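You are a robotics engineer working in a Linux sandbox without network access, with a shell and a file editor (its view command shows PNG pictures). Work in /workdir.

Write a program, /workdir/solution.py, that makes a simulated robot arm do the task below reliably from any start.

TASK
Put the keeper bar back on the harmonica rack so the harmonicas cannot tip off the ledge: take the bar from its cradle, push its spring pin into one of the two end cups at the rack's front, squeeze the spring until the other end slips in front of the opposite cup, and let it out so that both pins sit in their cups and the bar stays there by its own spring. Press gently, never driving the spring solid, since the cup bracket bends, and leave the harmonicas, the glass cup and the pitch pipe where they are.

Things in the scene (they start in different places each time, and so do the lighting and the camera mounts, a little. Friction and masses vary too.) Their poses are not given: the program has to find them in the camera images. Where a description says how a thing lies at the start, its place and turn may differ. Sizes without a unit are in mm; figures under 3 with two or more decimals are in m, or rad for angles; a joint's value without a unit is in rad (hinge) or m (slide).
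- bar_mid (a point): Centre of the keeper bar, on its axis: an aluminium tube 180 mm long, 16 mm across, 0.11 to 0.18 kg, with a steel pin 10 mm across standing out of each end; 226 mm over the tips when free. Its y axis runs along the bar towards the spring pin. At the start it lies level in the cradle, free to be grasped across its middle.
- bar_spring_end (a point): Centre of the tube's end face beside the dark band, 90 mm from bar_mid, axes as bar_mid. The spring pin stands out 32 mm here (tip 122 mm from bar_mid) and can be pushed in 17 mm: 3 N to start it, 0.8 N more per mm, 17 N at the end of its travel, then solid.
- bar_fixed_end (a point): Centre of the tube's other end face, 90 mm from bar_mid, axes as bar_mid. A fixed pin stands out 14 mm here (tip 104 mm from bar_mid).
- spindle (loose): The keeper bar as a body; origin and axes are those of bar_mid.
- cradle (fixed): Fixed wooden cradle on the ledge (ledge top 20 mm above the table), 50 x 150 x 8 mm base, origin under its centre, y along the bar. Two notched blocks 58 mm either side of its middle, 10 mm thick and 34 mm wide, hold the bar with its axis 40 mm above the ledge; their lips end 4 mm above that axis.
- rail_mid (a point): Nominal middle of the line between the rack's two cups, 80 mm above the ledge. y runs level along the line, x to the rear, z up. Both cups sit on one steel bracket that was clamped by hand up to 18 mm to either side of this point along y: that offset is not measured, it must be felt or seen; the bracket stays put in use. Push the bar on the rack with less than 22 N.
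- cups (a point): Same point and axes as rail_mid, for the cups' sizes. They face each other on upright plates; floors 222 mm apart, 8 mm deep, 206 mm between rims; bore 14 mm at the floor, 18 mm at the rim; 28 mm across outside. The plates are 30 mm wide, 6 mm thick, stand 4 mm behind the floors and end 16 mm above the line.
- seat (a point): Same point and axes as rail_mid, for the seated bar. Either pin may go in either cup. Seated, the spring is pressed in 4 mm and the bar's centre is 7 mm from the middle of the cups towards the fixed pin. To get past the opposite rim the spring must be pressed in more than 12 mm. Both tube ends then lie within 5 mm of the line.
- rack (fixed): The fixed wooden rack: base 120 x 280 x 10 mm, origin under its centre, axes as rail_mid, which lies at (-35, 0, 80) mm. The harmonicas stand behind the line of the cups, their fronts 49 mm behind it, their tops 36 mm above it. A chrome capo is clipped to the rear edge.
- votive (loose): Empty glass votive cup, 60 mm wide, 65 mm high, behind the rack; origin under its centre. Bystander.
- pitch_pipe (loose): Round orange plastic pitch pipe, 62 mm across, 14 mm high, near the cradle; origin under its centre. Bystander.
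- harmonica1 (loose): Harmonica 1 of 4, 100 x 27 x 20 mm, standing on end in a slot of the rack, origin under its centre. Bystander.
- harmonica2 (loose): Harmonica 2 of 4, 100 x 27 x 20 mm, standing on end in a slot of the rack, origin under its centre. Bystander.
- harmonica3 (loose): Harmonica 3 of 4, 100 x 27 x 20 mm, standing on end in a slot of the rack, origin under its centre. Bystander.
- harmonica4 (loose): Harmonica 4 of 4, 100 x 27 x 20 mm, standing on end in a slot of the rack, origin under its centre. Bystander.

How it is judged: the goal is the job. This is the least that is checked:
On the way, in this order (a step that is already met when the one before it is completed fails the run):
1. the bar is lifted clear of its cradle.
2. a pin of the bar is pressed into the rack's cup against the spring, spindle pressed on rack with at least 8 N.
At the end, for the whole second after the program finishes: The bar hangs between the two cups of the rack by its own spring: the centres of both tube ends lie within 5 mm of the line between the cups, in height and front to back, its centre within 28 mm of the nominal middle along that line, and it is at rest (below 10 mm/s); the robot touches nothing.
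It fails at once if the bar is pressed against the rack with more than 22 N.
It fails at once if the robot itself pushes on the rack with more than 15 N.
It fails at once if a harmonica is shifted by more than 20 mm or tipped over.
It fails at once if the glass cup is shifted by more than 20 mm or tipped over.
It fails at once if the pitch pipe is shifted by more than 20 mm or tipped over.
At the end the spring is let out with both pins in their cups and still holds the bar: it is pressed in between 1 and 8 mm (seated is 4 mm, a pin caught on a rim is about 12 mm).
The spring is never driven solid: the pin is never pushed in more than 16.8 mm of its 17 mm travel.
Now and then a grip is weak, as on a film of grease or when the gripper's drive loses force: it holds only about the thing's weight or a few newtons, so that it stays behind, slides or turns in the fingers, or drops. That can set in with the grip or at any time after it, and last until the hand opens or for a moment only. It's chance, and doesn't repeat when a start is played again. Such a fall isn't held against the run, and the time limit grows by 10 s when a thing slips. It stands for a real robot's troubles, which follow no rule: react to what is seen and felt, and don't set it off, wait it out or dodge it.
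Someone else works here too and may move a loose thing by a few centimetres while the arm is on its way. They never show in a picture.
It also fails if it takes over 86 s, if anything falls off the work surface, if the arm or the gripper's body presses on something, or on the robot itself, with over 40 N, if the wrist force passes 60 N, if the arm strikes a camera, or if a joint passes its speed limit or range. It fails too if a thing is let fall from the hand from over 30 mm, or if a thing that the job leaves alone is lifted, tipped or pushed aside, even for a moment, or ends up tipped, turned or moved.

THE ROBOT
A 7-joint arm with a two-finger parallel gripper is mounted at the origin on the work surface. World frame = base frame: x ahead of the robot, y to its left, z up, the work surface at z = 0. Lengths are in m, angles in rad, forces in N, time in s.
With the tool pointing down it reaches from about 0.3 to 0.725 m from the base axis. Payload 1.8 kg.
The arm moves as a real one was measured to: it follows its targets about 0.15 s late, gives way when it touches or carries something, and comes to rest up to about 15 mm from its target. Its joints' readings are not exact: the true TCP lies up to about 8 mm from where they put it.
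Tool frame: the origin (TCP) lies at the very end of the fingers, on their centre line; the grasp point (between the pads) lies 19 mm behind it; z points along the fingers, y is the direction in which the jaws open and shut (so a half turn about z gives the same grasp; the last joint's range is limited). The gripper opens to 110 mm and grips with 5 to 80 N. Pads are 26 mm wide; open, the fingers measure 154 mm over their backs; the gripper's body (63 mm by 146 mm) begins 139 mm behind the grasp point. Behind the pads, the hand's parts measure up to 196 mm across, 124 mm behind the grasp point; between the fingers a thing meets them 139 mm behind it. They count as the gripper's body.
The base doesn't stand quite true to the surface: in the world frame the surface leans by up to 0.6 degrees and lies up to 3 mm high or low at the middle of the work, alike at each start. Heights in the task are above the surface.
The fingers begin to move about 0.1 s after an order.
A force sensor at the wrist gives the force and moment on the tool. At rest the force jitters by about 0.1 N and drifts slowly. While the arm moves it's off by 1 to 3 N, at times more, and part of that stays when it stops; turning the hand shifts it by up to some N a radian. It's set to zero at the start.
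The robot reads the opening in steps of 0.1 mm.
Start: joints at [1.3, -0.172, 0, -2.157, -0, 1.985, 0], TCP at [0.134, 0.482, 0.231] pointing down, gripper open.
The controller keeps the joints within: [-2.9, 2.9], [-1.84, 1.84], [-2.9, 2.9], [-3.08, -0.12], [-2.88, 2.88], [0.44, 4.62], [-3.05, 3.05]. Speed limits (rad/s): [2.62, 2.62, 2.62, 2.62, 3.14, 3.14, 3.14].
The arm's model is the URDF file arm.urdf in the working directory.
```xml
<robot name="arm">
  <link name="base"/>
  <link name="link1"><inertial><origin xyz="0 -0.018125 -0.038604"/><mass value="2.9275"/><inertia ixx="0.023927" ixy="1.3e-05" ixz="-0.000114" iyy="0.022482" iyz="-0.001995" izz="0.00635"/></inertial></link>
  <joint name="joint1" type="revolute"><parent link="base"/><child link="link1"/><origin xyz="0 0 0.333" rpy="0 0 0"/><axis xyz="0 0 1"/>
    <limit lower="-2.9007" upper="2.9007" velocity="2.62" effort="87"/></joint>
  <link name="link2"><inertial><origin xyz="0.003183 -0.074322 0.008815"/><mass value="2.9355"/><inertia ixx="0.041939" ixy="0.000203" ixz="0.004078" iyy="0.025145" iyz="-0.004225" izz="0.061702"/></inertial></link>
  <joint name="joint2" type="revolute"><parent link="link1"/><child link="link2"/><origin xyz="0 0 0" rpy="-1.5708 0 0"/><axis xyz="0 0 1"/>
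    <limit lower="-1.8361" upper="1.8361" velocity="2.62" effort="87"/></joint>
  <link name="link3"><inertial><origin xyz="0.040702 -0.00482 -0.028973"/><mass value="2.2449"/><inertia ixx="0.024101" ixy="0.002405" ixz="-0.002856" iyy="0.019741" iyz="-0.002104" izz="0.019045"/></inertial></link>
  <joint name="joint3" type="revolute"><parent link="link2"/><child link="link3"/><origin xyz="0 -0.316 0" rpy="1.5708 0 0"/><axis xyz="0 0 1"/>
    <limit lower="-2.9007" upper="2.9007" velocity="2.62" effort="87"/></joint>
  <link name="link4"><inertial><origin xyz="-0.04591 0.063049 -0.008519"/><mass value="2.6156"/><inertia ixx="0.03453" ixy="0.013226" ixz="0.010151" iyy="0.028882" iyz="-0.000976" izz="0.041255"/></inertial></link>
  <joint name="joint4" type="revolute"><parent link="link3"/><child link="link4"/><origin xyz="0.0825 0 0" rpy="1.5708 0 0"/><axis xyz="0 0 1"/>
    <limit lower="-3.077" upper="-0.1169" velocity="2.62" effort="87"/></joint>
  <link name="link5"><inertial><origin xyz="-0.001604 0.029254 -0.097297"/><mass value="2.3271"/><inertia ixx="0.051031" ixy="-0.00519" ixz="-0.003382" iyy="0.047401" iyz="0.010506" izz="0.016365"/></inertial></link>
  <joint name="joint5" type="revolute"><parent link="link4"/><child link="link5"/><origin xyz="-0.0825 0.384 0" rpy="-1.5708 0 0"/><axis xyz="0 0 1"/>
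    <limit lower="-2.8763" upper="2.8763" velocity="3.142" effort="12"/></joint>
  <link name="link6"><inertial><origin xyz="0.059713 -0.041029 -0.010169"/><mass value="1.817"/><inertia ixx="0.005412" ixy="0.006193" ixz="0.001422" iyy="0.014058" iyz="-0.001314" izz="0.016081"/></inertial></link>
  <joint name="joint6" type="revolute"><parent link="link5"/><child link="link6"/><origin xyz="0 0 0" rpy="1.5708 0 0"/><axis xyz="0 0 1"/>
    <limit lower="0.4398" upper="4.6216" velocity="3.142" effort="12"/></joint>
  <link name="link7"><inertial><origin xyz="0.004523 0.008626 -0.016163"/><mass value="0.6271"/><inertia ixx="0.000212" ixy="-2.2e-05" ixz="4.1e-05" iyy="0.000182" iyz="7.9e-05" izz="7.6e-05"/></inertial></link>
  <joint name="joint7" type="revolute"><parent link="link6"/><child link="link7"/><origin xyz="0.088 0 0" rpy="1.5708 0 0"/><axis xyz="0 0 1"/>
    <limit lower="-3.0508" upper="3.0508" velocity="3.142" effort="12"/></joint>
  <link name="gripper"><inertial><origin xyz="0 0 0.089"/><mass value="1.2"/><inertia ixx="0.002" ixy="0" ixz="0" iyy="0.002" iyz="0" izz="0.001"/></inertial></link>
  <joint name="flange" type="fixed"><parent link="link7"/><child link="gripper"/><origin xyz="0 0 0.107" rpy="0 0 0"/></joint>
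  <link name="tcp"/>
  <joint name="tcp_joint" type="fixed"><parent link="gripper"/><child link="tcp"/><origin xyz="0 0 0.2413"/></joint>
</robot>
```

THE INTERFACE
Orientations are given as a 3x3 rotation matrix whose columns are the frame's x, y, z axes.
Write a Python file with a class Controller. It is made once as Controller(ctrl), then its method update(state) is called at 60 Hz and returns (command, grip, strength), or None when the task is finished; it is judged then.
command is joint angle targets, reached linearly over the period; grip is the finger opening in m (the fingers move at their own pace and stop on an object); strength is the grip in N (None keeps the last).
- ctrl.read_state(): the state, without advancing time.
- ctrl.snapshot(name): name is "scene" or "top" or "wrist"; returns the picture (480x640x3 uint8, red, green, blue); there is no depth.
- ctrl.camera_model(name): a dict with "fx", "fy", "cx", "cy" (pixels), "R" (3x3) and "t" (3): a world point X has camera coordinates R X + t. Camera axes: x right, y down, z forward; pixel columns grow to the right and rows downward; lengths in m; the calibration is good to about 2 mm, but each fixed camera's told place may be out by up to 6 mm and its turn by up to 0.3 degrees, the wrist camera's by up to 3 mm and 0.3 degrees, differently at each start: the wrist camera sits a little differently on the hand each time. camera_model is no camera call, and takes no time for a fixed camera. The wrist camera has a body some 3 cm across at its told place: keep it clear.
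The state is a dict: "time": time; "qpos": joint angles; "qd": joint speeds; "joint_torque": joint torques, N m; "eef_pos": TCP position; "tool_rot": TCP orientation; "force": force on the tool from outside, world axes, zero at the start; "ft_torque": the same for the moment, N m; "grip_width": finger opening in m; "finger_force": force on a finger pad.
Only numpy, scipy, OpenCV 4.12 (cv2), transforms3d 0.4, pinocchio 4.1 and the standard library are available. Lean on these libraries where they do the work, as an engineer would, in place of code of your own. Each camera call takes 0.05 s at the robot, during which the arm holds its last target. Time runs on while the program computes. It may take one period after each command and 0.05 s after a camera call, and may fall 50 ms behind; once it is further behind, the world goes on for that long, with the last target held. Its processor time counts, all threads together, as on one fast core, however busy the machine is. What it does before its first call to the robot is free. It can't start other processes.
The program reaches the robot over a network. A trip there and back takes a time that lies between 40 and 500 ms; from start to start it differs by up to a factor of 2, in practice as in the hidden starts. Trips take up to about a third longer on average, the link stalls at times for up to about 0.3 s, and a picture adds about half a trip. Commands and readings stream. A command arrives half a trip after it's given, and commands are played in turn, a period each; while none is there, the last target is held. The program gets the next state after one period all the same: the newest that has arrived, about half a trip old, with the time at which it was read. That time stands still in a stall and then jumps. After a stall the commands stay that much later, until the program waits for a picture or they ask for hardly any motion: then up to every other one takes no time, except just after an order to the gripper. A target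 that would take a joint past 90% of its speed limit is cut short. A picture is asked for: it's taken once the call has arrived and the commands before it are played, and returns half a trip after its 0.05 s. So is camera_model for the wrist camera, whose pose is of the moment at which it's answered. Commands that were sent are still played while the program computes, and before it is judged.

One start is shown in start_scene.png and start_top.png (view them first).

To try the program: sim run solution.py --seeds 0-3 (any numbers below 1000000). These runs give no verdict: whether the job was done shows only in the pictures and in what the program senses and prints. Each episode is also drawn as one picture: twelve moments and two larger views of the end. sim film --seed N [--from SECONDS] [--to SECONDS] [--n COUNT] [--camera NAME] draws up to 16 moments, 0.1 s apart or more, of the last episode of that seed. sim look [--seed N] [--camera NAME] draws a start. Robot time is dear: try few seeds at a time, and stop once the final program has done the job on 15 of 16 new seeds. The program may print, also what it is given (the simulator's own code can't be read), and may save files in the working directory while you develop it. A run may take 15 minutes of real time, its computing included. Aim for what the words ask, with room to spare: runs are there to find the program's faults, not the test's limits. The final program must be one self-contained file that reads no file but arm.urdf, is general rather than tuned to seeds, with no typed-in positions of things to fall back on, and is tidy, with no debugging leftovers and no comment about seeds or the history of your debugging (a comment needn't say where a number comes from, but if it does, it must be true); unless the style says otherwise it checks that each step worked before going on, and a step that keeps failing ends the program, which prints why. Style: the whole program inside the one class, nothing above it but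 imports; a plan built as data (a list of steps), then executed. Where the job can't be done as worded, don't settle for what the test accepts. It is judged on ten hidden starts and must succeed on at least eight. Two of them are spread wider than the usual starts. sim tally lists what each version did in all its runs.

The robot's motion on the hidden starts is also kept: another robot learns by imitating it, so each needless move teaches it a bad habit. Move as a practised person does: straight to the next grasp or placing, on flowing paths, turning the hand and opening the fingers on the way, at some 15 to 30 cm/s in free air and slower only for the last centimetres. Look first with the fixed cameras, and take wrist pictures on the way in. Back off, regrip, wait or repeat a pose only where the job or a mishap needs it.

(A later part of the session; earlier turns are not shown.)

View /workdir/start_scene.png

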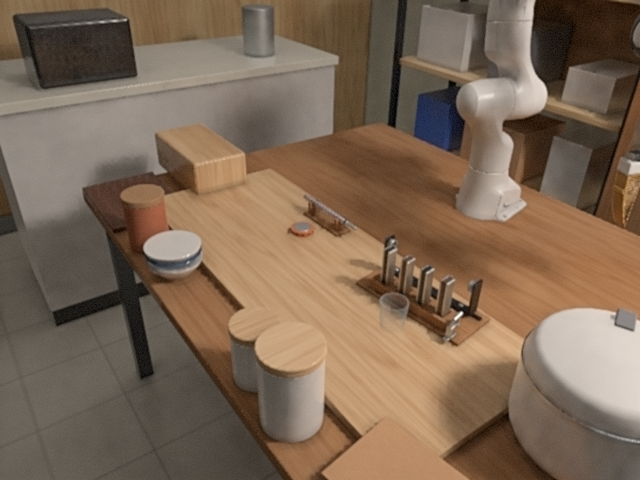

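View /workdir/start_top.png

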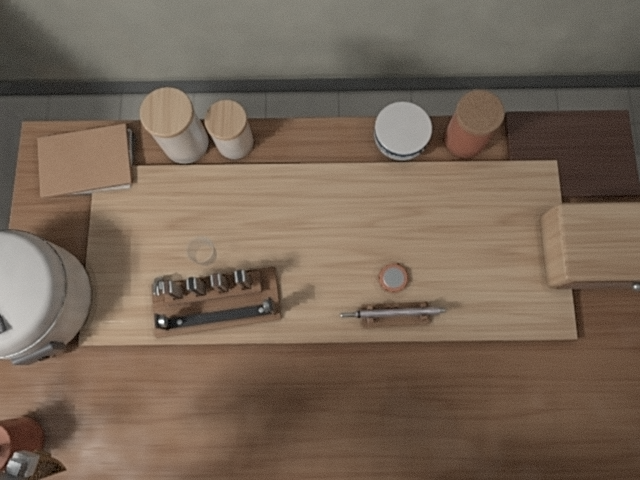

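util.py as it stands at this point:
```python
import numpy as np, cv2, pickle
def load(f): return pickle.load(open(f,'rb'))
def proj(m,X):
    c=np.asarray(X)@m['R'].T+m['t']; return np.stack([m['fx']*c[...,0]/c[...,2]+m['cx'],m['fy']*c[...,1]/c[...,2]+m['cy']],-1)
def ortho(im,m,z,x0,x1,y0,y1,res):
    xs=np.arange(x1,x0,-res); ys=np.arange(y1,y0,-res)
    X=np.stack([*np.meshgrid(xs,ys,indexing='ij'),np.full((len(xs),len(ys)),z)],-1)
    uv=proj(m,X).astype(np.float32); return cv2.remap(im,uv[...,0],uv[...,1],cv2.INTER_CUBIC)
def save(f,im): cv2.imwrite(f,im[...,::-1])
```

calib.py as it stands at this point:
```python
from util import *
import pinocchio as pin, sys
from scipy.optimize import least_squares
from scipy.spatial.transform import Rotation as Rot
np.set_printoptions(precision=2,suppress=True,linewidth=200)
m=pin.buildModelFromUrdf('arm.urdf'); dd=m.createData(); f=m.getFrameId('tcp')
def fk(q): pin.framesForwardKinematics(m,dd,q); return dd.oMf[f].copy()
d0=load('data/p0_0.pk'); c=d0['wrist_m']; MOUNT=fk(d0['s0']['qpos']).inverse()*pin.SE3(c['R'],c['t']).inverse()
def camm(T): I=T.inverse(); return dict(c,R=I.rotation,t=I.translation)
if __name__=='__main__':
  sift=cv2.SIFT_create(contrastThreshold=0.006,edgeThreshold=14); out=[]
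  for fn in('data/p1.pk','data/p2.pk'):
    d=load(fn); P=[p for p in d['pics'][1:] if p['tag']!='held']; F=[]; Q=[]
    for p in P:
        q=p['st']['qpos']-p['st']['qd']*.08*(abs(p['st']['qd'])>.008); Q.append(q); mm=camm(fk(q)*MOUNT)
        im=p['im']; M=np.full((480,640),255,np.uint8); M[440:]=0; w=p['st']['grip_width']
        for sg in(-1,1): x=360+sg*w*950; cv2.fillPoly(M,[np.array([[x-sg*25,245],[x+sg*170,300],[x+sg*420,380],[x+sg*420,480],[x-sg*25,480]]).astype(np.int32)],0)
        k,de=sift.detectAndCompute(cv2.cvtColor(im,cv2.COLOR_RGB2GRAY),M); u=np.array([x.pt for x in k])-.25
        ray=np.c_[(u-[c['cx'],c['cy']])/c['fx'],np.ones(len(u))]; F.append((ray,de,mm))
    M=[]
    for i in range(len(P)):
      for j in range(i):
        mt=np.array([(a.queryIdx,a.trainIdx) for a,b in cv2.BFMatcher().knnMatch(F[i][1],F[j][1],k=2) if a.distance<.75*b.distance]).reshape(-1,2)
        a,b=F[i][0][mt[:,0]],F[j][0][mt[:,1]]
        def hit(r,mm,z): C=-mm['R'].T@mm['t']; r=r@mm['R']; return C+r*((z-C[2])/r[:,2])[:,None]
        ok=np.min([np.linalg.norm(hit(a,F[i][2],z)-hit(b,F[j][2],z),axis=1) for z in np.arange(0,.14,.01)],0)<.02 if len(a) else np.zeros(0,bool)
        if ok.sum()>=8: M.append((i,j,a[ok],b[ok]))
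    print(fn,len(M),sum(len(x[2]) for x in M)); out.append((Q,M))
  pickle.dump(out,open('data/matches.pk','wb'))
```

```bash
cd /workdir; cat > solution.py <<'E'
import cv2
import numpy as np
import pinocchio as pin
from scipy.ndimage import convolve1d, map_coordinates
from scipy.optimize import least_squares
from scipy.spatial.transform import Rotation


class Controller:
    """Takes the keeper bar from its cradle and springs it into the rack's two cups.

    Poses are pinocchio SE3 in a frame in which the work surface is level at z = 0.
      hand: at the TCP, x towards the wrist camera, z up the fingers.
      bar:  at the tube's centre, x towards the spring pin, z up.
      cup:  at the floor of the cup that takes the spring pin, x into that cup, z up.
    """

    class Mishap(Exception):
        """A step did not work; the message says why."""

    RATE = 60
    TRIES = 4

    # The arm, as identified from its joint torques: an impedance at the joints and the flange.
    JOINT_STIFFNESS = np.diag([40.0, 30, 50, 25, 35, 25, 10])
    JOINT_DAMPING = np.diag([4.0, 6, 5, 5, 3, 2, 1])
    FLANGE_STIFFNESS = np.diag([750.0, 750, 750, 15, 15, 15])
    FLANGE_DAMPING = np.diag([37.0, 37, 37, 2, 2, 2])
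    ARMATURE = np.array([0.08, 0.27, 0.14, 0.08, 0.03, 0.04, 0.03])
    FRICTION = np.array([0.83, 1.2, 0.75, 0.98, 0.82, 0.92, 0.49])
    TORQUE_BIAS = np.array([-0.1, -1.52, 0.0, 0.92, 0.06, 0.13, 0.085])
    BASE_SPRING = -0.39
    DRIVE_DELAY = 0.095
    SLIDE_BAND = np.array([0.8, 0.8, 2.0, 1.0, 2.0, 1.5, 2.5]) * 1e-3
    # Errors of the joint readings and lean of the base, calibrated with the wrist camera.
    JOINT_OFFSET = np.array([0.0, 12.0, 4.9, 7.4, 18.5, -6.7, 3.3]) * 1e-3
    BASE_LEAN = np.array([-2.4, -7.5, 0.0]) * 1e-3
    BASE_HEIGHT = -0.0046

    # The things.
    CRADLE_Z, CUP_Z, STRIP_Z = 0.060, 0.100, 0.039
    SPRING_TIP, FIXED_TIP, BAR_RADIUS, BAR_WEIGHT = 0.122, 0.104, 0.008, 1.4
    CUP_SPAN, CUP_DEPTH = 0.222, 0.008
    SEATED, ON_RIM, SQUEEZED = 0.004, 0.012, 0.0144

    # The way of working.
    GRIP_FORCE, GRIP_DEPTH = 60.0, 0.017
    OPEN, AJAR = 0.060, 0.036
    LOOK_HEIGHT, TRAVEL_Z = 0.065, 0.175
    SKEW = np.radians(8.0)
    FAST, NEAR, FINE = 0.28, 0.10, 0.025
    # Aims (sideways, up) that are tried in turn when a pin meets a rim.
    AIMS = np.array([(0, 0), (0, 3.5), (0, -3.5), (3.5, 0), (-3.5, 0)]) * 1e-3

    # Picture channels in which an edge is sought.
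    LIGHT, RED, WARM = range(3)

    def __init__(self, ctrl):
        cv2.setNumThreads(1)
        self.ctrl = ctrl
        self.build_arm()
        self.build_outlines()
        self.state = ctrl.read_state()
        self.find_camera_mount()
        self.joints = self.state["qpos"].copy()
        self.home = self.hand()
        self.target = self.coordinates(self.home)
        self.history = [self.joints] * max(3, round(self.lag * self.RATE))
        self.sliding, self.trim = np.zeros(7), np.zeros(7)
        self.opening = self.state["grip_width"]
        self.bar = self.cup = self.held = self.cradle = None
        self.engaged = False
        self.rim_hits = 0
        self.job = [self.reach_bar, self.sight_bar, self.grasp, self.carry, self.sight_cup,
                    self.squeeze, self.swing_in, self.let_out, self.let_go]
        self.running = self.execute([self.survey] + self.job)

    def update(self, state):
        self.state = state
        try:
            next(self.running)
        except StopIteration:
            return None
        return self.servo(), self.opening, self.GRIP_FORCE

    # ---------------------------------------------------------------- the plan

    def execute(self, plan):
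        """Runs the steps in turn; a mishap replaces what is left by a way back into the job."""
        failures = {}
        while plan:
            step = plan.pop(0)
            try:
                yield from step() or ()
            except self.Mishap as mishap:
                name = step.__name__
                failures[name] = failures.get(name, 0) + 1
                print(f"{self.state['time']:.1f} s, {name}: {mishap}")
                yield from self.brake()
                if failures[name] >= self.TRIES:
                    print(f"Giving up: {name} keeps failing ({mishap}).")
                    return
                plan = self.replan(step)
        print("The bar is seated in both cups.")

    def replan(self, failed):
        def job_from(step):
            return self.job[self.job.index(step):]

        if failed == self.survey:
            return [self.survey] + self.job
        if self.holding():
            if failed == self.squeeze and self.grip_is_sound:
                return [self.back_out] + job_from(self.sight_cup)
            return [self.back_out, self.put_back] + job_from(self.sight_bar)
        lost_at_pickup = self.held is not None and self.distance_to(self.bar) < 0.03
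        if lost_at_pickup and failed != self.let_go:
            return [self.rise_over_bar] + job_from(self.sight_bar)
        return [self.stand_clear, self.survey] + self.job

    # ---------------------------------------------------------------- the steps

    def survey(self):
        """Finds the bracket and the bar roughly in the top camera's picture."""
        view = self.look("top")
        if self.cup is None:
            self.cup = self.spot_bracket(view)
        self.bar = self.spot_bar(view)

    def reach_bar(self):
        self.opening = self.OPEN
        goal = self.hand_over(self.bar, self.LOOK_HEIGHT)
        start, end = self.target[:3], goal.translation
        middle = (start + end) / 2
        middle[:2] *= max(1.0, 0.38 / np.linalg.norm(middle[:2]))
        above = end + (middle - end) * min(1.0, 0.07 / np.linalg.norm(middle - end))
        middle[2], above[2] = max(middle[2], self.TRAVEL_Z), self.TRAVEL_Z
        yield from self.glide([(middle, self.FAST), (above, self.FAST), (goal, 0.18)], blend=0.7)

    def sight_bar(self):
        """Measures the bar with the wrist camera, which also shows whether it was moved."""
        for _ in range(3):
            yield from self.settle()
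            view = self.look("wrist")
            rough = self.bar
            bar, _, match = self.locate_bar(view, rough)
            if match < 0.5:
                rough = self.spot_bar(view)
                bar, _, match = self.locate_bar(view, rough)
            if match < 0.5:
                raise self.Mishap("the bar is not to be seen under the hand")
            shift = bar.translation - self.bar.translation
            self.bar = bar
            if self.distance_to(bar) < 0.02 and self.hand().rotation[:, 0] @ bar.rotation[:, 0] > 0.95:
                break
            yield from self.rise_over_bar()
        if self.cradle is None:
            self.cradle = bar
            self.depth_error = bar.translation[2] - self.CRADLE_Z
            # Most of the top camera's error is the same at the bar and at the rack.
            if np.linalg.norm(shift[:2]) < 0.013:
                self.cup.translation = self.cup.translation + shift * [1, 1, 0]

    def grasp(self):
        in_cradle = np.linalg.norm((self.bar.translation - self.cradle.translation)[2]) < 0.005
        depth = self.GRIP_DEPTH if in_cradle else self.BAR_RADIUS - 0.002
        goal = self.hand_over(self.bar, -depth - self.depth_error)
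        near = goal.translation + [0, 0, 0.022]
        self.tare()
        yield from self.glide([(pin.SE3(goal.rotation, near), 0.16), (goal, 0.07)],
                              guard=self.watch_for_knock)
        yield from self.close_on_bar()

    def carry(self):
        """Lifts the bar and takes it round the harmonicas to a place in front of the cup."""
        self.choose_cup()
        start, goal = self.pose(self.target), self.viewpoint()
        lifted = pin.SE3(start.rotation, start.translation + [0, 0, 0.025])
        clear = pin.SE3(start.rotation, np.r_[start.translation[:2], 0.125])
        yield from self.glide([(lifted, 0.12), (clear, 0.22),
                               (self.detour(start, goal), self.FAST), (goal, 0.22)],
                              blend=0.6, guard=self.watch_grip)

    def sight_cup(self):
        """Measures the cup and the bar in one picture, so that the camera's errors cancel."""
        for _ in range(3):
            yield from self.settle()
            view = self.look("wrist")
            self.check_bar_in_hand(view)
            prior = self.level(np.r_[self.cup.translation[:2], self.CUP_Z + self.depth_error],
                               self.heading(self.cup))
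            cup, self.cup_spread, match = self.fit(
                view, self.cup_outline, prior, self.spread(10, 10, 0.9, 0.25, 0.25, 0.7),
                reach=0.025, hidden=self.behind_bar(view))
            if match < 0.5:
                raise self.Mishap("the cup is not to be seen")
            self.cup = cup
            if self.distance_to(self.viewpoint()) < 0.009:
                return
            yield from self.glide([(self.viewpoint(), self.NEAR)], guard=self.watch_grip)

    def squeeze(self):
        """Puts the spring pin into its cup, the far end askew, and presses the spring in."""
        aim = self.AIMS[self.rim_hits]
        before = -self.CUP_DEPTH - 0.009
        self.tare()
        self.engaged = self.grip_is_sound = True
        try:
            yield from self.glide([(self.placed(before - 0.002, self.SKEW, (0.014, 0.020)), 0.14),
                                   (self.placed(before, self.SKEW, aim), 0.07),
                                   (self.placed(self.SQUEEZED, self.SKEW), self.FINE)],
                                  blend=0.4, guard=self.watch_spring)
            yield from self.settle(self.watch_spring)
        except self.Mishap:
            self.rim_hits = (self.rim_hits + self.grip_is_sound) % len(self.AIMS)
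            raise
        pressed = self.see_spring()
        if abs(pressed - self.SQUEEZED) > 0.003:
            self.grip_is_sound = False
            raise self.Mishap(f"the spring is pressed in {pressed * 1e3:.1f} mm")

    def swing_in(self):
        """Turns the bar about the spring pin until the fixed pin faces the other cup."""
        yield from self.glide([(self.placed(self.SQUEEZED, self.SKEW * share), self.FINE)
                               for share in (0.75, 0.5, 0.25, 0.0)],
                              blend=0.35, guard=self.watch_swing)
        yield from self.settle(self.watch_swing)

    def let_out(self):
        """Lets the spring push the fixed pin home; on a rim, aims a little differently."""
        for attempt, aim in enumerate(self.AIMS):
            if attempt:
                yield from self.glide([(self.placed(self.SQUEEZED), self.FINE)], blend=0.3)
                yield from self.glide([(self.placed(self.SQUEEZED, far=aim), self.FINE)], blend=0.3)
                yield from self.settle()
            yield from self.glide([(self.placed(self.SEATED + 0.002, far=aim), self.FINE)], blend=0.3)
            yield from self.settle()
            pressed = self.see_spring()
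            if self.SEATED - 0.002 < pressed < self.SEATED + 0.004:
                return
            if not self.ON_RIM - 0.003 < pressed < self.ON_RIM + 0.002:
                break
        raise self.Mishap(f"the fixed pin misses its cup, spring in {pressed * 1e3:.1f} mm")

    def let_go(self):
        """Opens the hand, rises, and checks that the bar stays."""
        self.bar = self.hand() * self.held
        self.held, self.engaged = None, False
        self.opening = self.AJAR
        self.target = self.coordinates(self.hand())
        yield from self.wait(0.25)
        yield from self.glide([(self.hand_over(self.bar, 0.01), self.NEAR),
                               (self.hand_over(self.bar, self.LOOK_HEIGHT), 0.2)])
        yield from self.settle()
        bar, _, match = self.fit(self.look("wrist"), self.tube_outline, self.bar,
                                 self.spread(5, 3, 2, 0.01, 0.3, 1), reach=0.008)
        pressed = self.compression(bar)
        if match < 0.4 or not 0.001 < pressed < 0.008:
            raise self.Mishap("the bar did not stay seated")

    # ---------------------------------------------------------------- steps after a mishap

    def back_out(self):
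        """Draws the spring pin out of its cup, the way it went in."""
        if not self.engaged:
            return
        pressed = min(self.compression(self.pose(self.target) * self.held), self.SQUEEZED)
        out = -self.CUP_DEPTH - 0.012
        yield from self.glide([(self.placed(max(pressed, out), self.SKEW), 0.04),
                               (self.placed(out, self.SKEW), 0.05),
                               (self.placed(out, self.SKEW, (0.014, 0.020)), self.NEAR),
                               (self.viewpoint(), self.NEAR)], blend=0.3)
        self.engaged = False

    def put_back(self):
        """Lays the bar down again, in its cradle if it has been carried, for a fresh grip."""
        if not self.holding():
            raise self.Mishap("the bar fell out of the hand")
        legs = []
        if self.distance_to(self.bar) > 0.03:
            self.bar = self.cradle
            above = self.hand_over(self.bar, 0.07)
            legs = [(self.detour(self.pose(self.target), above), 0.22), (above, 0.22)]
        goal = self.bar * self.held.inverse()
        if legs or self.target[2] > goal.translation[2] + 0.025:
            legs.append((pin.SE3(goal.rotation, goal.translation + [0, 0, 0.025]), 0.15))
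            yield from self.glide(legs, guard=self.watch_for_drop)
        self.tare()
        try:
            yield from self.glide([(goal, 0.05)], blend=0.3, guard=self.watch_for_knock)
        except self.Mishap:
            yield from self.brake()
        yield from self.settle()
        self.opening = self.OPEN
        yield from self.wait(0.3)
        yield from self.rise_over_bar()

    def rise_over_bar(self):
        self.held, self.opening = None, self.OPEN
        goal = self.hand_over(self.bar, self.LOOK_HEIGHT)
        up = np.r_[self.target[:2], max(self.target[2], self.bar.translation[2] + 0.03)]
        yield from self.glide([(pin.SE3(self.pose(self.target).rotation, up), 0.15), (goal, 0.15)])

    def stand_clear(self):
        """Takes the empty hand out of the top camera's view of the ledge."""
        self.held, self.engaged = None, False
        self.opening = min(max(self.opening, self.AJAR), self.OPEN)
        up = np.r_[self.target[:2], self.home.translation[2]]
        middle = (up + self.home.translation) / 2
        middle[:2] *= max(1.0, 0.38 / np.linalg.norm(middle[:2]))
        yield from self.glide([(pin.SE3(self.pose(self.target).rotation, up), 0.2),
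                               (middle, self.FAST), (self.home, self.FAST)], blend=0.7)

    # ---------------------------------------------------------------- grip and feel

    def close_on_bar(self):
        self.opening = 0.0
        for _ in range(self.RATE):
            yield
            if self.state["finger_force"] > 0.8 * self.GRIP_FORCE:
                break
        view = self.look("wrist")
        hand = self.hand()
        felt = hand.actInv(self.bar)
        self.held = pin.SE3(pin.rpy.rpyToMatrix(0, -np.arcsin(felt.rotation[2, 0]), 0),
                            felt.translation * [1, 0, 1])
        self.watch_grip()
        bar, _, match = self.fit(view, self.grip_outline, hand * self.held,
                                 self.spread(5, 3, 0.3, 0.01, 0.01, 0.3), reach=0.012)
        if match < 0.5:
            raise self.Mishap("the bar is not where it should be in the hand")
        self.held = hand.actInv(bar)

    def check_bar_in_hand(self, view):
        self.watch_grip()
        expected = self.hand() * self.held
        bar, _, match = self.fit(view, self.grip_outline, expected,
                                 self.spread(3, 0.5, 1, 0.01, 2, 0.1), reach=0.006)
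        tip = np.array([self.SPRING_TIP, 0, 0])
        if match < 0.5 or np.linalg.norm(bar.act(tip) - expected.act(tip)) > 0.003:
            raise self.Mishap("the bar has slipped in the fingers")

    def see_spring(self):
        """Measures cup and tube afresh and returns how far the spring is pressed in."""
        view = self.look("wrist")
        hand = self.hand()
        bar, _, match = self.fit(view, self.tube_outline, hand * self.held,
                                 self.spread(10, 0.5, 0.05, 0.01, 0.01, 0.05), reach=0.025)
        if match < 0.4:
            self.grip_is_sound = False
            raise self.Mishap("the bar has turned in the fingers")
        self.held = hand.actInv(bar)
        cup, spread, match = self.fit(view, self.plate_outline, self.cup,
                                      self.cup_spread + self.spread(1, 0.4, 0.3, 0.01, 0.01, 0.01),
                                      reach=0.004)
        if match > 0.6:
            self.cup, self.cup_spread = cup, spread
        return self.compression(bar)

    def holding(self):
        return self.held is not None and self.opening == 0 and self.state["grip_width"] > 0.007

    def tare(self):
        self.force_zero = self.state["force"].copy()

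    def force(self):
        return self.state["force"] - self.force_zero

    def compression(self, bar):
        """How far the spring pin's free tip would lie beyond the cup's floor."""
        return self.cup.actInv(bar.act(np.array([self.SPRING_TIP, 0, 0])))[0]

    def spring_force(self, pressed):
        return np.interp(pressed, [-0.0005, 0.0005, 0.017], [0.0, 3.4, 16.6])

    def watch_for_knock(self):
        if self.force()[2] > 7:
            raise self.Mishap("the hand met something on its way down")

    def watch_for_drop(self):
        if not self.holding():
            raise self.Mishap("the bar is not in the hand")

    def watch_grip(self):
        self.watch_for_drop()
        if self.state["finger_force"] < 0.5 * self.GRIP_FORCE:
            self.grip_is_sound = False
            raise self.Mishap("the grip is weak")

    def watch_spring(self):
        """Compares the force along the bar with what the spring should give."""
        self.watch_grip()
        bar = self.hand() * self.held
        push, pressed = -self.force() @ bar.rotation[:, 0], self.compression(bar)
        if push > self.spring_force(pressed + 0.001) + 3.5 or push > 18:
            raise self.Mishap("the spring pin met the rim")
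        if push < self.spring_force(pressed - 0.002) - 4:
            self.grip_is_sound = False
            raise self.Mishap("the bar slides in the fingers")

    def watch_swing(self):
        self.watch_for_drop()
        if abs(self.force() @ self.cup.rotation[:, 1]) > 8:
            raise self.Mishap("the fixed pin met the side of its cup")

    # ---------------------------------------------------------------- where the hand goes

    @staticmethod
    def level(position, heading):
        return pin.SE3(pin.rpy.rpyToMatrix(0, 0, heading), np.array(position, float))

    @staticmethod
    def heading(pose):
        return np.arctan2(pose.rotation[1, 0], pose.rotation[0, 0])

    def distance_to(self, pose):
        return np.linalg.norm(self.target[:2] - pose.translation[:2])

    def hand_over(self, bar, height):
        return self.level(bar.translation + [0, 0, height], self.heading(bar))

    def front(self):
        """The sign of the cup frame's y on the rack's front side, which faces the robot."""
        return -np.sign(self.cup.rotation[:2, 1] @ self.cup.translation[:2])

    def choose_cup(self):
        if self.cup.rotation[:, 0] @ self.bar.rotation[:, 0] < 0:
            self.cup = self.cup * self.level([-self.CUP_SPAN, 0, 0], np.pi)

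    def placed(self, pressed, skew=0.0, near=(0, 0), far=(0, 0)):
        """The hand's pose that presses the spring in so far, the fixed end skewed to the front.

        near and far move the spring end and the fixed end by (to the front, up).
        """
        side = self.front()
        length = self.SPRING_TIP + self.FIXED_TIP - self.SQUEEZED
        turn = pin.rpy.rpyToMatrix(0, far[1] / length, -side * (skew + far[0] / length))
        pivot = self.level(self.cup.translation, self.heading(self.cup))
        pivot = pivot * pin.SE3(turn, np.array([0, side * near[0], near[1]], float))
        return pivot * self.level([pressed - self.SPRING_TIP, 0, 0], 0) * self.held.inverse()

    def viewpoint(self):
        """The hand's pose from which the camera sees the cup and the bracket past the bar."""
        return self.placed(0.008, self.SKEW, (0.040, 0.055))

    def detour(self, start, end):
        """A high point half way between two poses that lies in front of the line of the cups."""
        middle = (start.translation + end.translation) / 2
        forward = self.front() * self.cup.rotation[:, 1]
        middle += forward * max(0.0, 0.02 - forward @ (middle - self.cup.translation))
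        return np.r_[middle[:2], self.TRAVEL_Z - 0.025]

    # ---------------------------------------------------------------- motion

    def build_arm(self):
        self.model = pin.buildModelFromUrdf("arm.urdf")
        self.model.gravity.setZero()
        self.model.armature[:] = self.ARMATURE
        self.surface = pin.SE3(pin.exp3(self.BASE_LEAN), np.array([0, 0, self.BASE_HEIGHT]))
        self.data = self.model.createData()
        self.tcp, self.flange = self.model.getFrameId("tcp"), self.model.getFrameId("gripper")
        self.flip = pin.SE3(np.diag([1.0, -1, -1]), np.zeros(3))

    def forward(self, joints):
        pin.framesForwardKinematics(self.model, self.data, joints + self.JOINT_OFFSET)
        return self.surface * self.data.oMf[self.tcp] * self.flip

    def jacobian(self, joints, frame):
        return pin.computeFrameJacobian(self.model, self.data, joints, frame,
                                        pin.LOCAL_WORLD_ALIGNED)

    def hand(self):
        return self.forward(self.state["qpos"])

    def coordinates(self, pose):
        """Position, heading, pitch and roll; the heading is one that the last joint can reach."""
        angles = Rotation.from_matrix(pose.rotation).as_euler("ZYX")
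        bearing = np.arctan2(pose.translation[1], pose.translation[0])
        angles[0] = bearing + np.clip((angles[0] - bearing + np.pi) % (2 * np.pi) - np.pi, -2.95, 2.95)
        return np.r_[pose.translation, angles]

    @staticmethod
    def pose(coordinates):
        return pin.SE3(pin.rpy.rpyToMatrix(*coordinates[:2:-1]), coordinates[:3].copy())

    def glide(self, legs, blend=0.5, guard=None):
        """Moves through (pose or passing point, speed) legs without stopping at the corners."""
        points = np.array([self.target] + [
            self.coordinates(goal) if isinstance(goal, pin.SE3) else np.r_[goal, [np.nan] * 3]
            for goal, _ in legs])
        lengths = np.linalg.norm(np.diff(points[:, :3], axis=0), axis=1) + 1e-6
        along, posed = np.r_[0, np.cumsum(lengths)], np.isfinite(points[:, 3])
        for axis in (3, 4, 5):
            points[:, axis] = np.interp(along, along[posed], points[posed, axis])
        turns = np.linalg.norm(np.diff(points[:, 3:], axis=0), axis=1)
        speeds = np.array([speed for _, speed in legs])
        times = np.r_[0, np.cumsum(np.maximum(lengths / speeds, turns / np.minimum(1.2, 8 * speeds)))]
        ticks = np.arange(-blend / 2, times[-1] + blend / 2, 1 / self.RATE)
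        path = np.stack([np.interp(ticks, times, column) for column in points.T], axis=1)
        window = np.hanning(2 * round(blend * self.RATE / 2) + 1)
        for self.target in convolve1d(path, window / window.sum(), axis=0, mode="nearest"):
            yield
            if guard:
                guard()

    def brake(self):
        step = self.coordinates(self.forward(self.history[-1])) \
            - self.coordinates(self.forward(self.history[-2]))
        while np.abs(step).max() > 5e-5:
            step = step * 0.75
            self.target = self.target + step
            yield

    def wait(self, seconds):
        for _ in range(round(seconds * self.RATE)):
            yield

    def settle(self, guard=None):
        """Waits, briefly at most, until the arm has arrived and stands."""
        recent = []
        for _ in range(round(0.7 * self.RATE)):
            yield
            if guard:
                guard()
            if not recent or self.state["time"] > recent[-1][0]:
                recent.append((self.state["time"], self.hand().translation))
                error = np.linalg.norm(recent[-1][1] - self.target[:3])
                if len(recent) > 4 and error < 0.002 \
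                        and np.linalg.norm(recent[-1][1] - recent[-5][1]) < 0.0003:
                    return

    def servo(self):
        """The joint command that makes the compliant arm follow the target under its load."""
        goal, joints = self.pose(self.target), self.joints.copy()
        moving = [0, 1, 3, 4, 5, 6]
        for _ in range(2):
            now = self.forward(joints)
            error = np.r_[goal.translation - now.translation, pin.log3(goal.rotation @ now.rotation.T)]
            joints[moving] += np.linalg.solve(self.jacobian(joints, self.tcp)[:, moving], error)
        self.joints = joints
        self.history = self.history[1:] + [joints]
        speed = (joints - self.history[-2]) * self.RATE
        acceleration = (joints - 2 * self.history[-2] + self.history[-3]) * self.RATE ** 2

        flange = self.jacobian(joints, self.flange)
        stiffness = self.JOINT_STIFFNESS + flange.T @ self.FLANGE_STIFFNESS @ flange
        damping = self.JOINT_DAMPING + flange.T @ self.FLANGE_DAMPING @ flange
        behind = self.history[0] - self.state["qpos"]
        self.sliding += 0.35 * (np.clip((0.5 * speed + behind) / self.SLIDE_BAND, -1, 1) - self.sliding)
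        if np.abs(joints - self.history[0]).max() < 0.04:
            self.trim += np.clip(stiffness @ behind, -0.3, 0.3) * 1.5 / self.RATE
            self.trim = np.clip(self.trim, -0.3 * self.FRICTION, 0.3 * self.FRICTION)
        else:
            self.trim *= 0.98

        torque = pin.rnea(self.model, self.data, joints, speed, np.clip(acceleration, -5, 5))
        torque = torque + damping @ speed + 0.9 * self.FRICTION * self.sliding
        torque += self.TORQUE_BIAS + self.trim
        torque[0] += self.BASE_SPRING * joints[0]
        if self.holding():
            bar = goal * self.held
            load = np.array([0, 0, self.BAR_WEIGHT])
            if self.engaged:
                load = load + self.spring_force(self.compression(bar)) * bar.rotation[:, 0]
            moment = np.cross(bar.translation - goal.translation, load)
            torque += self.jacobian(joints, self.tcp).T @ np.r_[load, moment]
        return joints + np.linalg.solve(stiffness, torque)

    # ---------------------------------------------------------------- vision

    def find_camera_mount(self):
        """Reads the wrist camera's place on the hand; the call also times the network."""
        self.wrist_lens = self.ctrl.camera_model("wrist")
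        pin.framesForwardKinematics(self.model, self.data, self.state["qpos"])
        told = pin.SE3(self.wrist_lens["R"], self.wrist_lens["t"]).inverse()
        self.mount = (self.data.oMf[self.tcp] * self.flip).actInv(told)
        before = self.ctrl.read_state()["time"]
        self.ctrl.camera_model("wrist")
        self.state = self.ctrl.read_state()
        self.lag = np.clip(self.state["time"] - before, 0.04, 0.5) + self.DRIVE_DELAY

    def look(self, name):
        picture = self.ctrl.snapshot(name)
        self.state = self.ctrl.read_state()
        self.history = [self.joints] * len(self.history)
        if name == "wrist":
            lens, camera = self.wrist_lens, self.hand() * self.mount
        else:
            lens = self.ctrl.camera_model(name)
            camera = self.surface * pin.SE3(lens["R"], lens["t"]).inverse()
        return self.make_view(picture, lens, camera, name == "wrist")

    def make_view(self, picture, lens, camera, on_hand):
        colour = cv2.GaussianBlur(picture.astype(np.float32), (0, 0), 0.7)
        light, warm = cv2.cvtColor(colour, cv2.COLOR_RGB2GRAY), colour[..., 0] - colour[..., 2]
        view = {"colour": colour, "channels": np.stack([light, light + 0.5 * warm, 2 * warm]),
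                "camera": camera, "focal": np.array([lens["fx"], lens["fy"]]),
                "centre": np.array([lens["cx"], lens["cy"]]), "clear": np.zeros(light.shape, np.uint8)}
        view["clear"][3:445 if on_hand else -3, 3:-3] = 1
        if on_hand:
            gap = self.state["grip_width"] / 2 - 0.002
            for side in (-1, 1):
                corners = [(x, side * (gap + y), z) for x in (-0.018, 0.018)
                           for y, z in ((0, 0), (0.006, 0), (0, 0.13), (0.045, 0.13))]
                pixels = self.project(view, self.hand(), np.array(corners))
                cv2.fillConvexPoly(view["clear"], cv2.convexHull(pixels.astype(np.int32)), 0)
        return view

    @staticmethod
    def project(view, pose, points):
        seen = view["camera"].actInv(pose)
        local = points @ seen.rotation.T + seen.translation
        return view["centre"] + view["focal"] * local[..., :2] / local[..., 2:]

    def behind_bar(self, view):
        """A mask of the pixels that the bar in the hand covers."""
        corners = np.array([(x, y, 0) for x in (0, self.SPRING_TIP + 0.002) for y in (-0.010, 0.010)])
        pixels = self.project(view, self.hand() * self.held, corners).astype(np.int32)
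        return cv2.fillConvexPoly(np.zeros_like(view["clear"]), cv2.convexHull(pixels), 1)

    def plan_view(self, view, height, cell=0.003):
        """Greyness and brightness on a level grid over the arm's reach; wood is never grey."""
        xs, ys = np.arange(0.25, 0.80, cell), np.arange(-0.55, 0.55, cell)
        grid = np.stack(np.broadcast_arrays(xs[None], ys[:, None], height), axis=-1)
        pixels = self.project(view, pin.SE3.Identity(), grid).astype(np.float32)
        colour = cv2.remap(view["colour"], pixels, None, cv2.INTER_LINEAR)
        clear = cv2.remap(view["clear"], pixels, None, cv2.INTER_NEAREST) > 0
        warmth = (colour[..., 0] - colour[..., 2]) / (colour[..., 0] + colour[..., 2] + 10)
        light = colour.mean(axis=-1)
        return grid, np.clip(1.25 - warmth / 0.16, 0, 1) * clear, light / np.median(light[clear])

    def stripes(self, grid, feature, width, count):
        """The poses of the best bar-long stripes of this width in a plan view."""
        cell = grid[0, 1, 0] - grid[0, 0, 0]
        size = round(np.hypot(*feature.shape))
        length, across = round(0.215 / cell) | 1, round(width / cell) | 1
        found = []
        for degrees in range(0, 180, 3):
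            warp = cv2.getRotationMatrix2D(np.array(feature.shape[::-1]) / 2, degrees, 1)
            warp[:, 2] += (size - np.array(feature.shape[::-1])) / 2
            rows = cv2.blur(cv2.warpAffine(feature.astype(np.float32), warp, (size, size)), (length, 1))
            flank = cv2.blur(rows, (1, 3))
            score = cv2.blur(rows, (1, across)) - np.maximum(
                np.roll(flank, across // 2 + 3, axis=0), np.roll(flank, -(across // 2 + 3), axis=0))
            _, best, _, place = cv2.minMaxLoc(score)
            offset = cv2.invertAffineTransform(warp) @ [*place, 1]
            found.append((best, self.level(grid[0, 0] + cell * np.r_[offset, 0], np.radians(degrees))))
        chosen = []
        for _, pose in sorted(found, key=lambda entry: -entry[0]):
            if all(np.linalg.norm(pose.translation - other.translation) > 0.06 for other in chosen):
                chosen.append(pose)
        return chosen[:count]

    def spot_bracket(self, view):
        grid, grey, light = self.plan_view(view, self.STRIP_Z)
        to_cup = self.level([self.CUP_SPAN / 2, 0, self.CUP_Z - self.STRIP_Z], 0)
        fits = [self.fit(view, self.bracket_outline, strip * to_cup,
                         self.spread(20, 10, 1, 0.1, 0.1, 3), reach=0.03)
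                for strip in self.stripes(grid, grey * np.clip((0.9 - light) / 0.3, 0, 1), 0.024, 2)]
        cup, _, match = max(fits, key=lambda fit: fit[2])
        if match < 0.5:
            raise self.Mishap("the rack's bracket is not to be seen")
        return cup

    def spot_bar(self, view):
        height = self.CRADLE_Z if self.cradle is None else self.STRIP_Z
        grid, grey, _ = self.plan_view(view, height)
        in_rack = (grid - self.cup.translation) @ self.cup.rotation
        along, behind = np.abs(in_rack[..., 0] + self.CUP_SPAN / 2), -self.front() * in_rack[..., 1]
        grey[(along < 0.14) & ((np.abs(behind) < 0.02) | (np.abs(behind - 0.07) < 0.03))] = 0
        fits = [self.locate_bar(view, stripe * self.level([0, 0, 0], turn) * self.level([-0.009, 0, 0], 0))
                for stripe in self.stripes(grid, grey, 0.014, 2) for turn in (0, np.pi)]
        bar, _, match = max(fits, key=lambda fit: fit[2])
        if match < 0.45:
            raise self.Mishap("the bar is not to be seen")
        return bar

    def locate_bar(self, view, rough):
        height_spread = 2 if self.cradle is None else 20
        return self.fit(view, self.bar_outline, self.level(rough.translation, self.heading(rough)),
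                        self.spread(30, 20, height_spread, 0.01, 0.05, 3), reach=0.035)

    def build_outlines(self):
        """Edge models in mm. Seen from above, an edge's channel is higher on its left."""
        def edge(points, channel, error):
            """Rows of point, nearby point further along, channel and error in pixels."""
            points = np.array(points, float) * 1e-3
            extra = np.tile([channel, error * np.sqrt(len(points))], (len(points), 1))
            return np.hstack([points, points + 0.1 * np.gradient(points, axis=0), extra])

        def sides(start, end, half, z, count, channel, error):
            line = np.linspace([start, half, z], [end, half, z], count)
            return [edge(line, channel, error), edge(line[::-1] * [1, -1, 1], channel, error)]

        def arc(x, radius, rising, channel, error):
            angles = np.linspace(0.6, -0.6, 7) * rising
            return edge([(x, radius * np.sin(a), radius * np.cos(a)) for a in angles], channel, error)

        band = [arc(85.5, 8, 1, self.LIGHT, 0.25), arc(80, 8, -1, self.LIGHT, 0.25),
                *sides(81, 84.5, 8, 0, 4, self.RED, 0.2)]
        tube = band + sides(25, 76, 6.6, 0, 8, self.WARM, 1.0)
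        spring_pin = [*sides(93, 118, 4.7, 0, 7, self.WARM, 0.7),
                      edge(np.linspace([122, 2.5, 2], [122, -2.5, 2], 4), self.WARM, 0.7)]
        fixed_end = [arc(-89.7, 8, 1, self.LIGHT, 0.3), *sides(-86, 15, 6.6, 0, 10, self.WARM, 1.0),
                     *sides(-102, -95, 4.7, 0, 3, self.WARM, 0.7),
                     edge(np.linspace([-104, -2.5, 0], [-104, 2.5, 0], 4), self.WARM, 1.0)]
        self.tube_outline = np.vstack(tube)
        self.grip_outline = np.vstack(tube + spring_pin)
        self.bar_outline = np.vstack(tube + spring_pin + fixed_end)

        plate = [edge(np.linspace([10, 12, 16], [10, -12, 16], 12), self.RED, 0.2),
                 *sides(5, 8.8, 14.85, 16, 5, self.RED, 0.2)]
        screw = [edge([(-21 + 5 * np.cos(a), 5 * np.sin(a), -57.7) for a in angles], self.LIGHT, 0.2)
                 for angles in np.linspace(0, 2 * np.pi, 16, endpoint=False).reshape(4, 4)]
        self.plate_outline = np.vstack(plate)
        self.cup_outline = np.vstack(plate + screw + sides(-109, -33, 12.1, -61.5, 16, self.WARM, 0.3))
        other_end = self.cup_outline.copy()
        other_end[:, :6] = other_end[:, :6] * np.tile([-1, -1, 1], 2) - np.tile([self.CUP_SPAN, 0, 0], 2)
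        self.bracket_outline = np.vstack([self.cup_outline, other_end])

    @staticmethod
    def spread(*deviations):
        """A pose's covariance from deviations along x, y, z in mm and about them in degrees."""
        return np.diag(np.square(np.r_[np.multiply(deviations[:3], 1e-3), np.radians(deviations[3:])]))

    def fit(self, view, outline, prior, spread, reach, hidden=None):
        """Fits an edge model that lies within reach of the prior pose.

        Returns the pose, its covariance and the share of the visible edge points that match.
        """
        def trace(twist):
            pose = prior * pin.exp6(twist)
            pixels = self.project(view, pose, outline[:, :3])
            ahead = self.project(view, pose, outline[:, 3:6]) - pixels
            return pixels, ahead[:, ::-1] * [1, -1] / np.linalg.norm(ahead, axis=1, keepdims=True)

        def clear_at(pixels):
            return map_coordinates(clear, [pixels[..., 1], pixels[..., 0]], order=0) > 0

        def rise(pixels, normals, span, order):
            layer = np.broadcast_to(outline[:, 6], pixels.shape[:-1])
            high, low = (map_coordinates(view["channels"], [layer, p[..., 1], p[..., 0]], order=order)
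                         for p in (pixels + span * normals, pixels - span * normals))
            return (high - low) * clear_at(pixels)

        def residuals(twist):
            misses = np.sum((self.project(view, prior * pin.exp6(twist), outline[:, :3]) - edges)
                            * normals, axis=1)
            return np.r_[(misses / outline[:, 7])[found], whiten @ twist]

        clear = view["clear"] if hidden is None else view["clear"] * (1 - hidden)
        whiten = np.linalg.cholesky(np.linalg.inv(spread)).T
        twist = np.zeros(6)
        pixels, normals = trace(twist)
        radius = reach * view["focal"][0] / view["camera"].actInv(prior).translation[2]
        steps = np.arange(-radius, radius, 1.5 if radius > 20 else 1.0)
        shifts = np.stack(np.meshgrid(steps, steps), axis=-1).reshape(-1, 1, 2)
        votes = np.tanh(rise(pixels + shifts, normals, 1.2, 0) / 25) @ (1 / outline[:, 7])
        pixels = pixels + shifts[votes.argmax()]
        for window in (4.0, 2.5, 1.5):
            offsets = np.arange(-window, window + 0.01, 0.125)
            strength = rise(pixels + offsets[:, None, None] * normals, normals, 0.7, 1)
            strength = convolve1d(strength, np.hanning(11) / 5, axis=0, mode="nearest")
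            peak = strength.argmax(axis=0)
            edges = pixels + offsets[peak, None] * normals
            found = (strength.max(axis=0) > 4) & (np.abs(offsets[peak]) < window) & clear_at(edges)
            result = least_squares(residuals, twist, loss="soft_l1", x_scale=np.sqrt(np.diag(spread)),
                                   max_nfev=12)
            twist = result.x
            pixels, normals = trace(twist)
        visible = max(clear_at(pixels).sum(), len(outline) / 2)
        match = np.sum(np.abs(result.fun[:-6]) < 1.5) / visible
        return prior * pin.exp6(twist), np.linalg.inv(result.jac.T @ result.jac), match
E
cat > offl.py <<'E'
from util import *
import pinocchio as pin, time, glob
from solution import Controller
np.set_printoptions(precision=2,suppress=True,linewidth=200)
D0=load('data/p0_0.pk')
class Fake:
    def __init__(s): s.st=dict(D0['s0']); s.im=None; s.m=None
    def read_state(s): return s.st
    def camera_model(s,n): return D0['wrist_m'] if n=='wrist' else s.m
    def snapshot(s,n): return s.im
def six(T): return np.r_[T.translation*1e3,np.degrees(pin.rpy.matrixToRpy(T.rotation))]
def draw(c,view,items,s=3,size=None):
    im=cv2.resize(view['colour'].clip(0,255).astype(np.uint8)//(2-view['clear'][...,None]),None,fx=s,fy=s,interpolation=cv2.INTER_CUBIC); U=[]
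    for o,T in items:
        u=c.project(view,T,o[:,:3]); U.append(u)
        for p in u: cv2.circle(im,tuple(np.round(p*s+(s-1)/2).astype(int)),1,(0,255,0),-1)
    return im if size is None else cv2.getRectSubPix(im,size,tuple((np.vstack(U).min(0)+np.vstack(U).max(0))/2*s))
class V(Controller):
    def fit(s,*a,**k):
        t=time.process_time(); r=super().fit(*a,**k); print('    fit',len(a[1]),six(r[0]),'m=%.2f'%r[2],np.sqrt(np.diag(r[1]))*1e3,'%.0fms'%(1e3*(time.process_time()-t))); return r
if __name__=='__main__':
    o=[]
    for fn in sorted(glob.glob('data/p0_*.pk')):
        d=load(fn); f=Fake(); c=V(f); f.im,f.m=d['top'],d['top_m']; t=time.process_time(); c.survey(); print(fn,time.process_time()-t)
        v=c.look('top'); o.append(np.hstack([draw(c,v,[(c.bracket_outline,c.cup)],5,(800,350)),draw(c,v,[(c.bar_outline,c.bar)],5,(700,350))]))
    save('m.png',np.vstack(o))
E
python offl.py
```

View /workdir/m.png

```text
    fit 140 [ 574.35 -111.69   98.8    -0.05   -0.28   92.97] m=0.93 [0.49 0.43 1.64 1.87 4.85 2.07] 46ms
    fit 140 [ 554.94 -178.45   99.8    -0.04   -0.01  106.26] m=0.18 [0.64 0.65 1.02 1.9  1.76 4.32] 45ms
    fit 93 [618.89 187.11  61.04  -0.    -0.    84.43] m=0.96 [0.59 0.78 2.21 0.17 0.87 7.6 ] 33ms
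    fit 93 [617.59 177.07  60.75   0.     0.   -96.01] m=0.71 [0.61 0.87 2.1  0.17 0.87 8.19] 35ms
    fit 93 [606.59 152.74  59.96   0.    -0.    89.37] m=0.22 [1.   0.96 2.   0.17 0.87 9.28] 34ms
    fit 93 [615.35 177.    60.46   0.     0.   -94.33] m=0.43 [ 0.59  2.27  1.99  0.17  0.87 33.34] 33ms
data/p0_0.pk 0.581542623
    fit 140 [544.32 268.69  96.46  -0.01  -0.08  73.1 ] m=0.86 [0.67 0.36 2.85 1.65 2.38 1.79] 43ms
    fit 140 [571.7  317.72 100.04   0.03  -0.01  64.64] m=0.26 [0.54 0.66 0.99 1.8  1.74 3.45] 40ms
    fit 93 [ 608.23 -189.63   59.7    -0.     -0.    101.23] m=0.99 [0.46 0.65 1.88 0.17 0.87 6.5 ] 32ms
    fit 93 [ 610.23 -198.88   59.72    0.      0.    -78.76] m=0.70 [0.61 0.78 1.91 0.17 0.87 7.47] 34ms
    fit 93 [ 590.14 -225.71   60.21   -0.     -0.     93.53] m=0.10 [ 0.97  5.25  2.02  0.17  0.87 51.68] 26ms
    fit 93 [ 611.62 -198.     60.75   -0.     -0.    -80.01] m=0.46 [ 0.65  1.95  2.09  0.17  0.87 29.86] 23ms
data/p0_1.pk 0.5403628239999998
    fit 140 [491.41 -33.95  97.85  -0.09  -0.01 105.32] m=0.79 [0.58 0.49 2.42 2.6  1.72 2.41] 33ms
    fit 140 [488.12  21.63 100.48   0.02  -0.    96.48] m=0.27 [0.47 0.42 1.14 1.73 1.72 2.34] 28ms
    fit 93 [597.96 301.09  60.05  -0.     0.    95.54] m=0.94 [0.59 0.73 1.87 0.17 0.87 6.57] 19ms
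    fit 93 [600.31 291.3   60.33   0.     0.   -83.74] m=0.63 [0.56 0.9  1.92 0.17 0.87 8.34] 18ms
    fit 93 [632.82 228.75  60.27  -0.    -0.    85.94] m=0.09 [ 1.51  4.57  2.03  0.17  0.87 52.5 ] 21ms
    fit 93 [598.42 222.98  59.97  -0.    -0.   -90.9 ] m=0.24 [0.87 0.9  2.   0.17 0.87 8.15] 20ms
data/p0_2.pk 0.36453561700000003
    fit 140 [537.63 284.47  98.9   -0.03  -0.19  75.98] m=0.96 [0.36 0.29 1.48 1.7  4.41 1.69] 26ms
    fit 140 [509.89 253.2  100.19   0.04   0.    86.14] m=0.25 [0.44 0.37 1.01 1.88 1.74 3.15] 26ms
    fit 93 [ 578.32 -112.85   61.03   -0.      0.     66.51] m=0.88 [0.36 0.81 2.25 0.17 0.87 7.17] 21ms
    fit 93 [ 571.61 -120.53   60.05   -0.     -0.   -116.49] m=0.33 [0.53 0.91 1.93 0.17 0.87 8.43] 23ms
    fit 93 [628.6  -24.44  60.     0.     0.    58.71] m=0.20 [0.99 0.9  2.   0.17 0.87 8.55] 23ms
    fit 93 [ 631.34    6.15   60.06    0.      0.   -124.98] m=0.23 [ 0.75  3.24  2.    0.17  0.87 46.5 ] 23ms
data/p0_3.pk 0.37115779800000004
```

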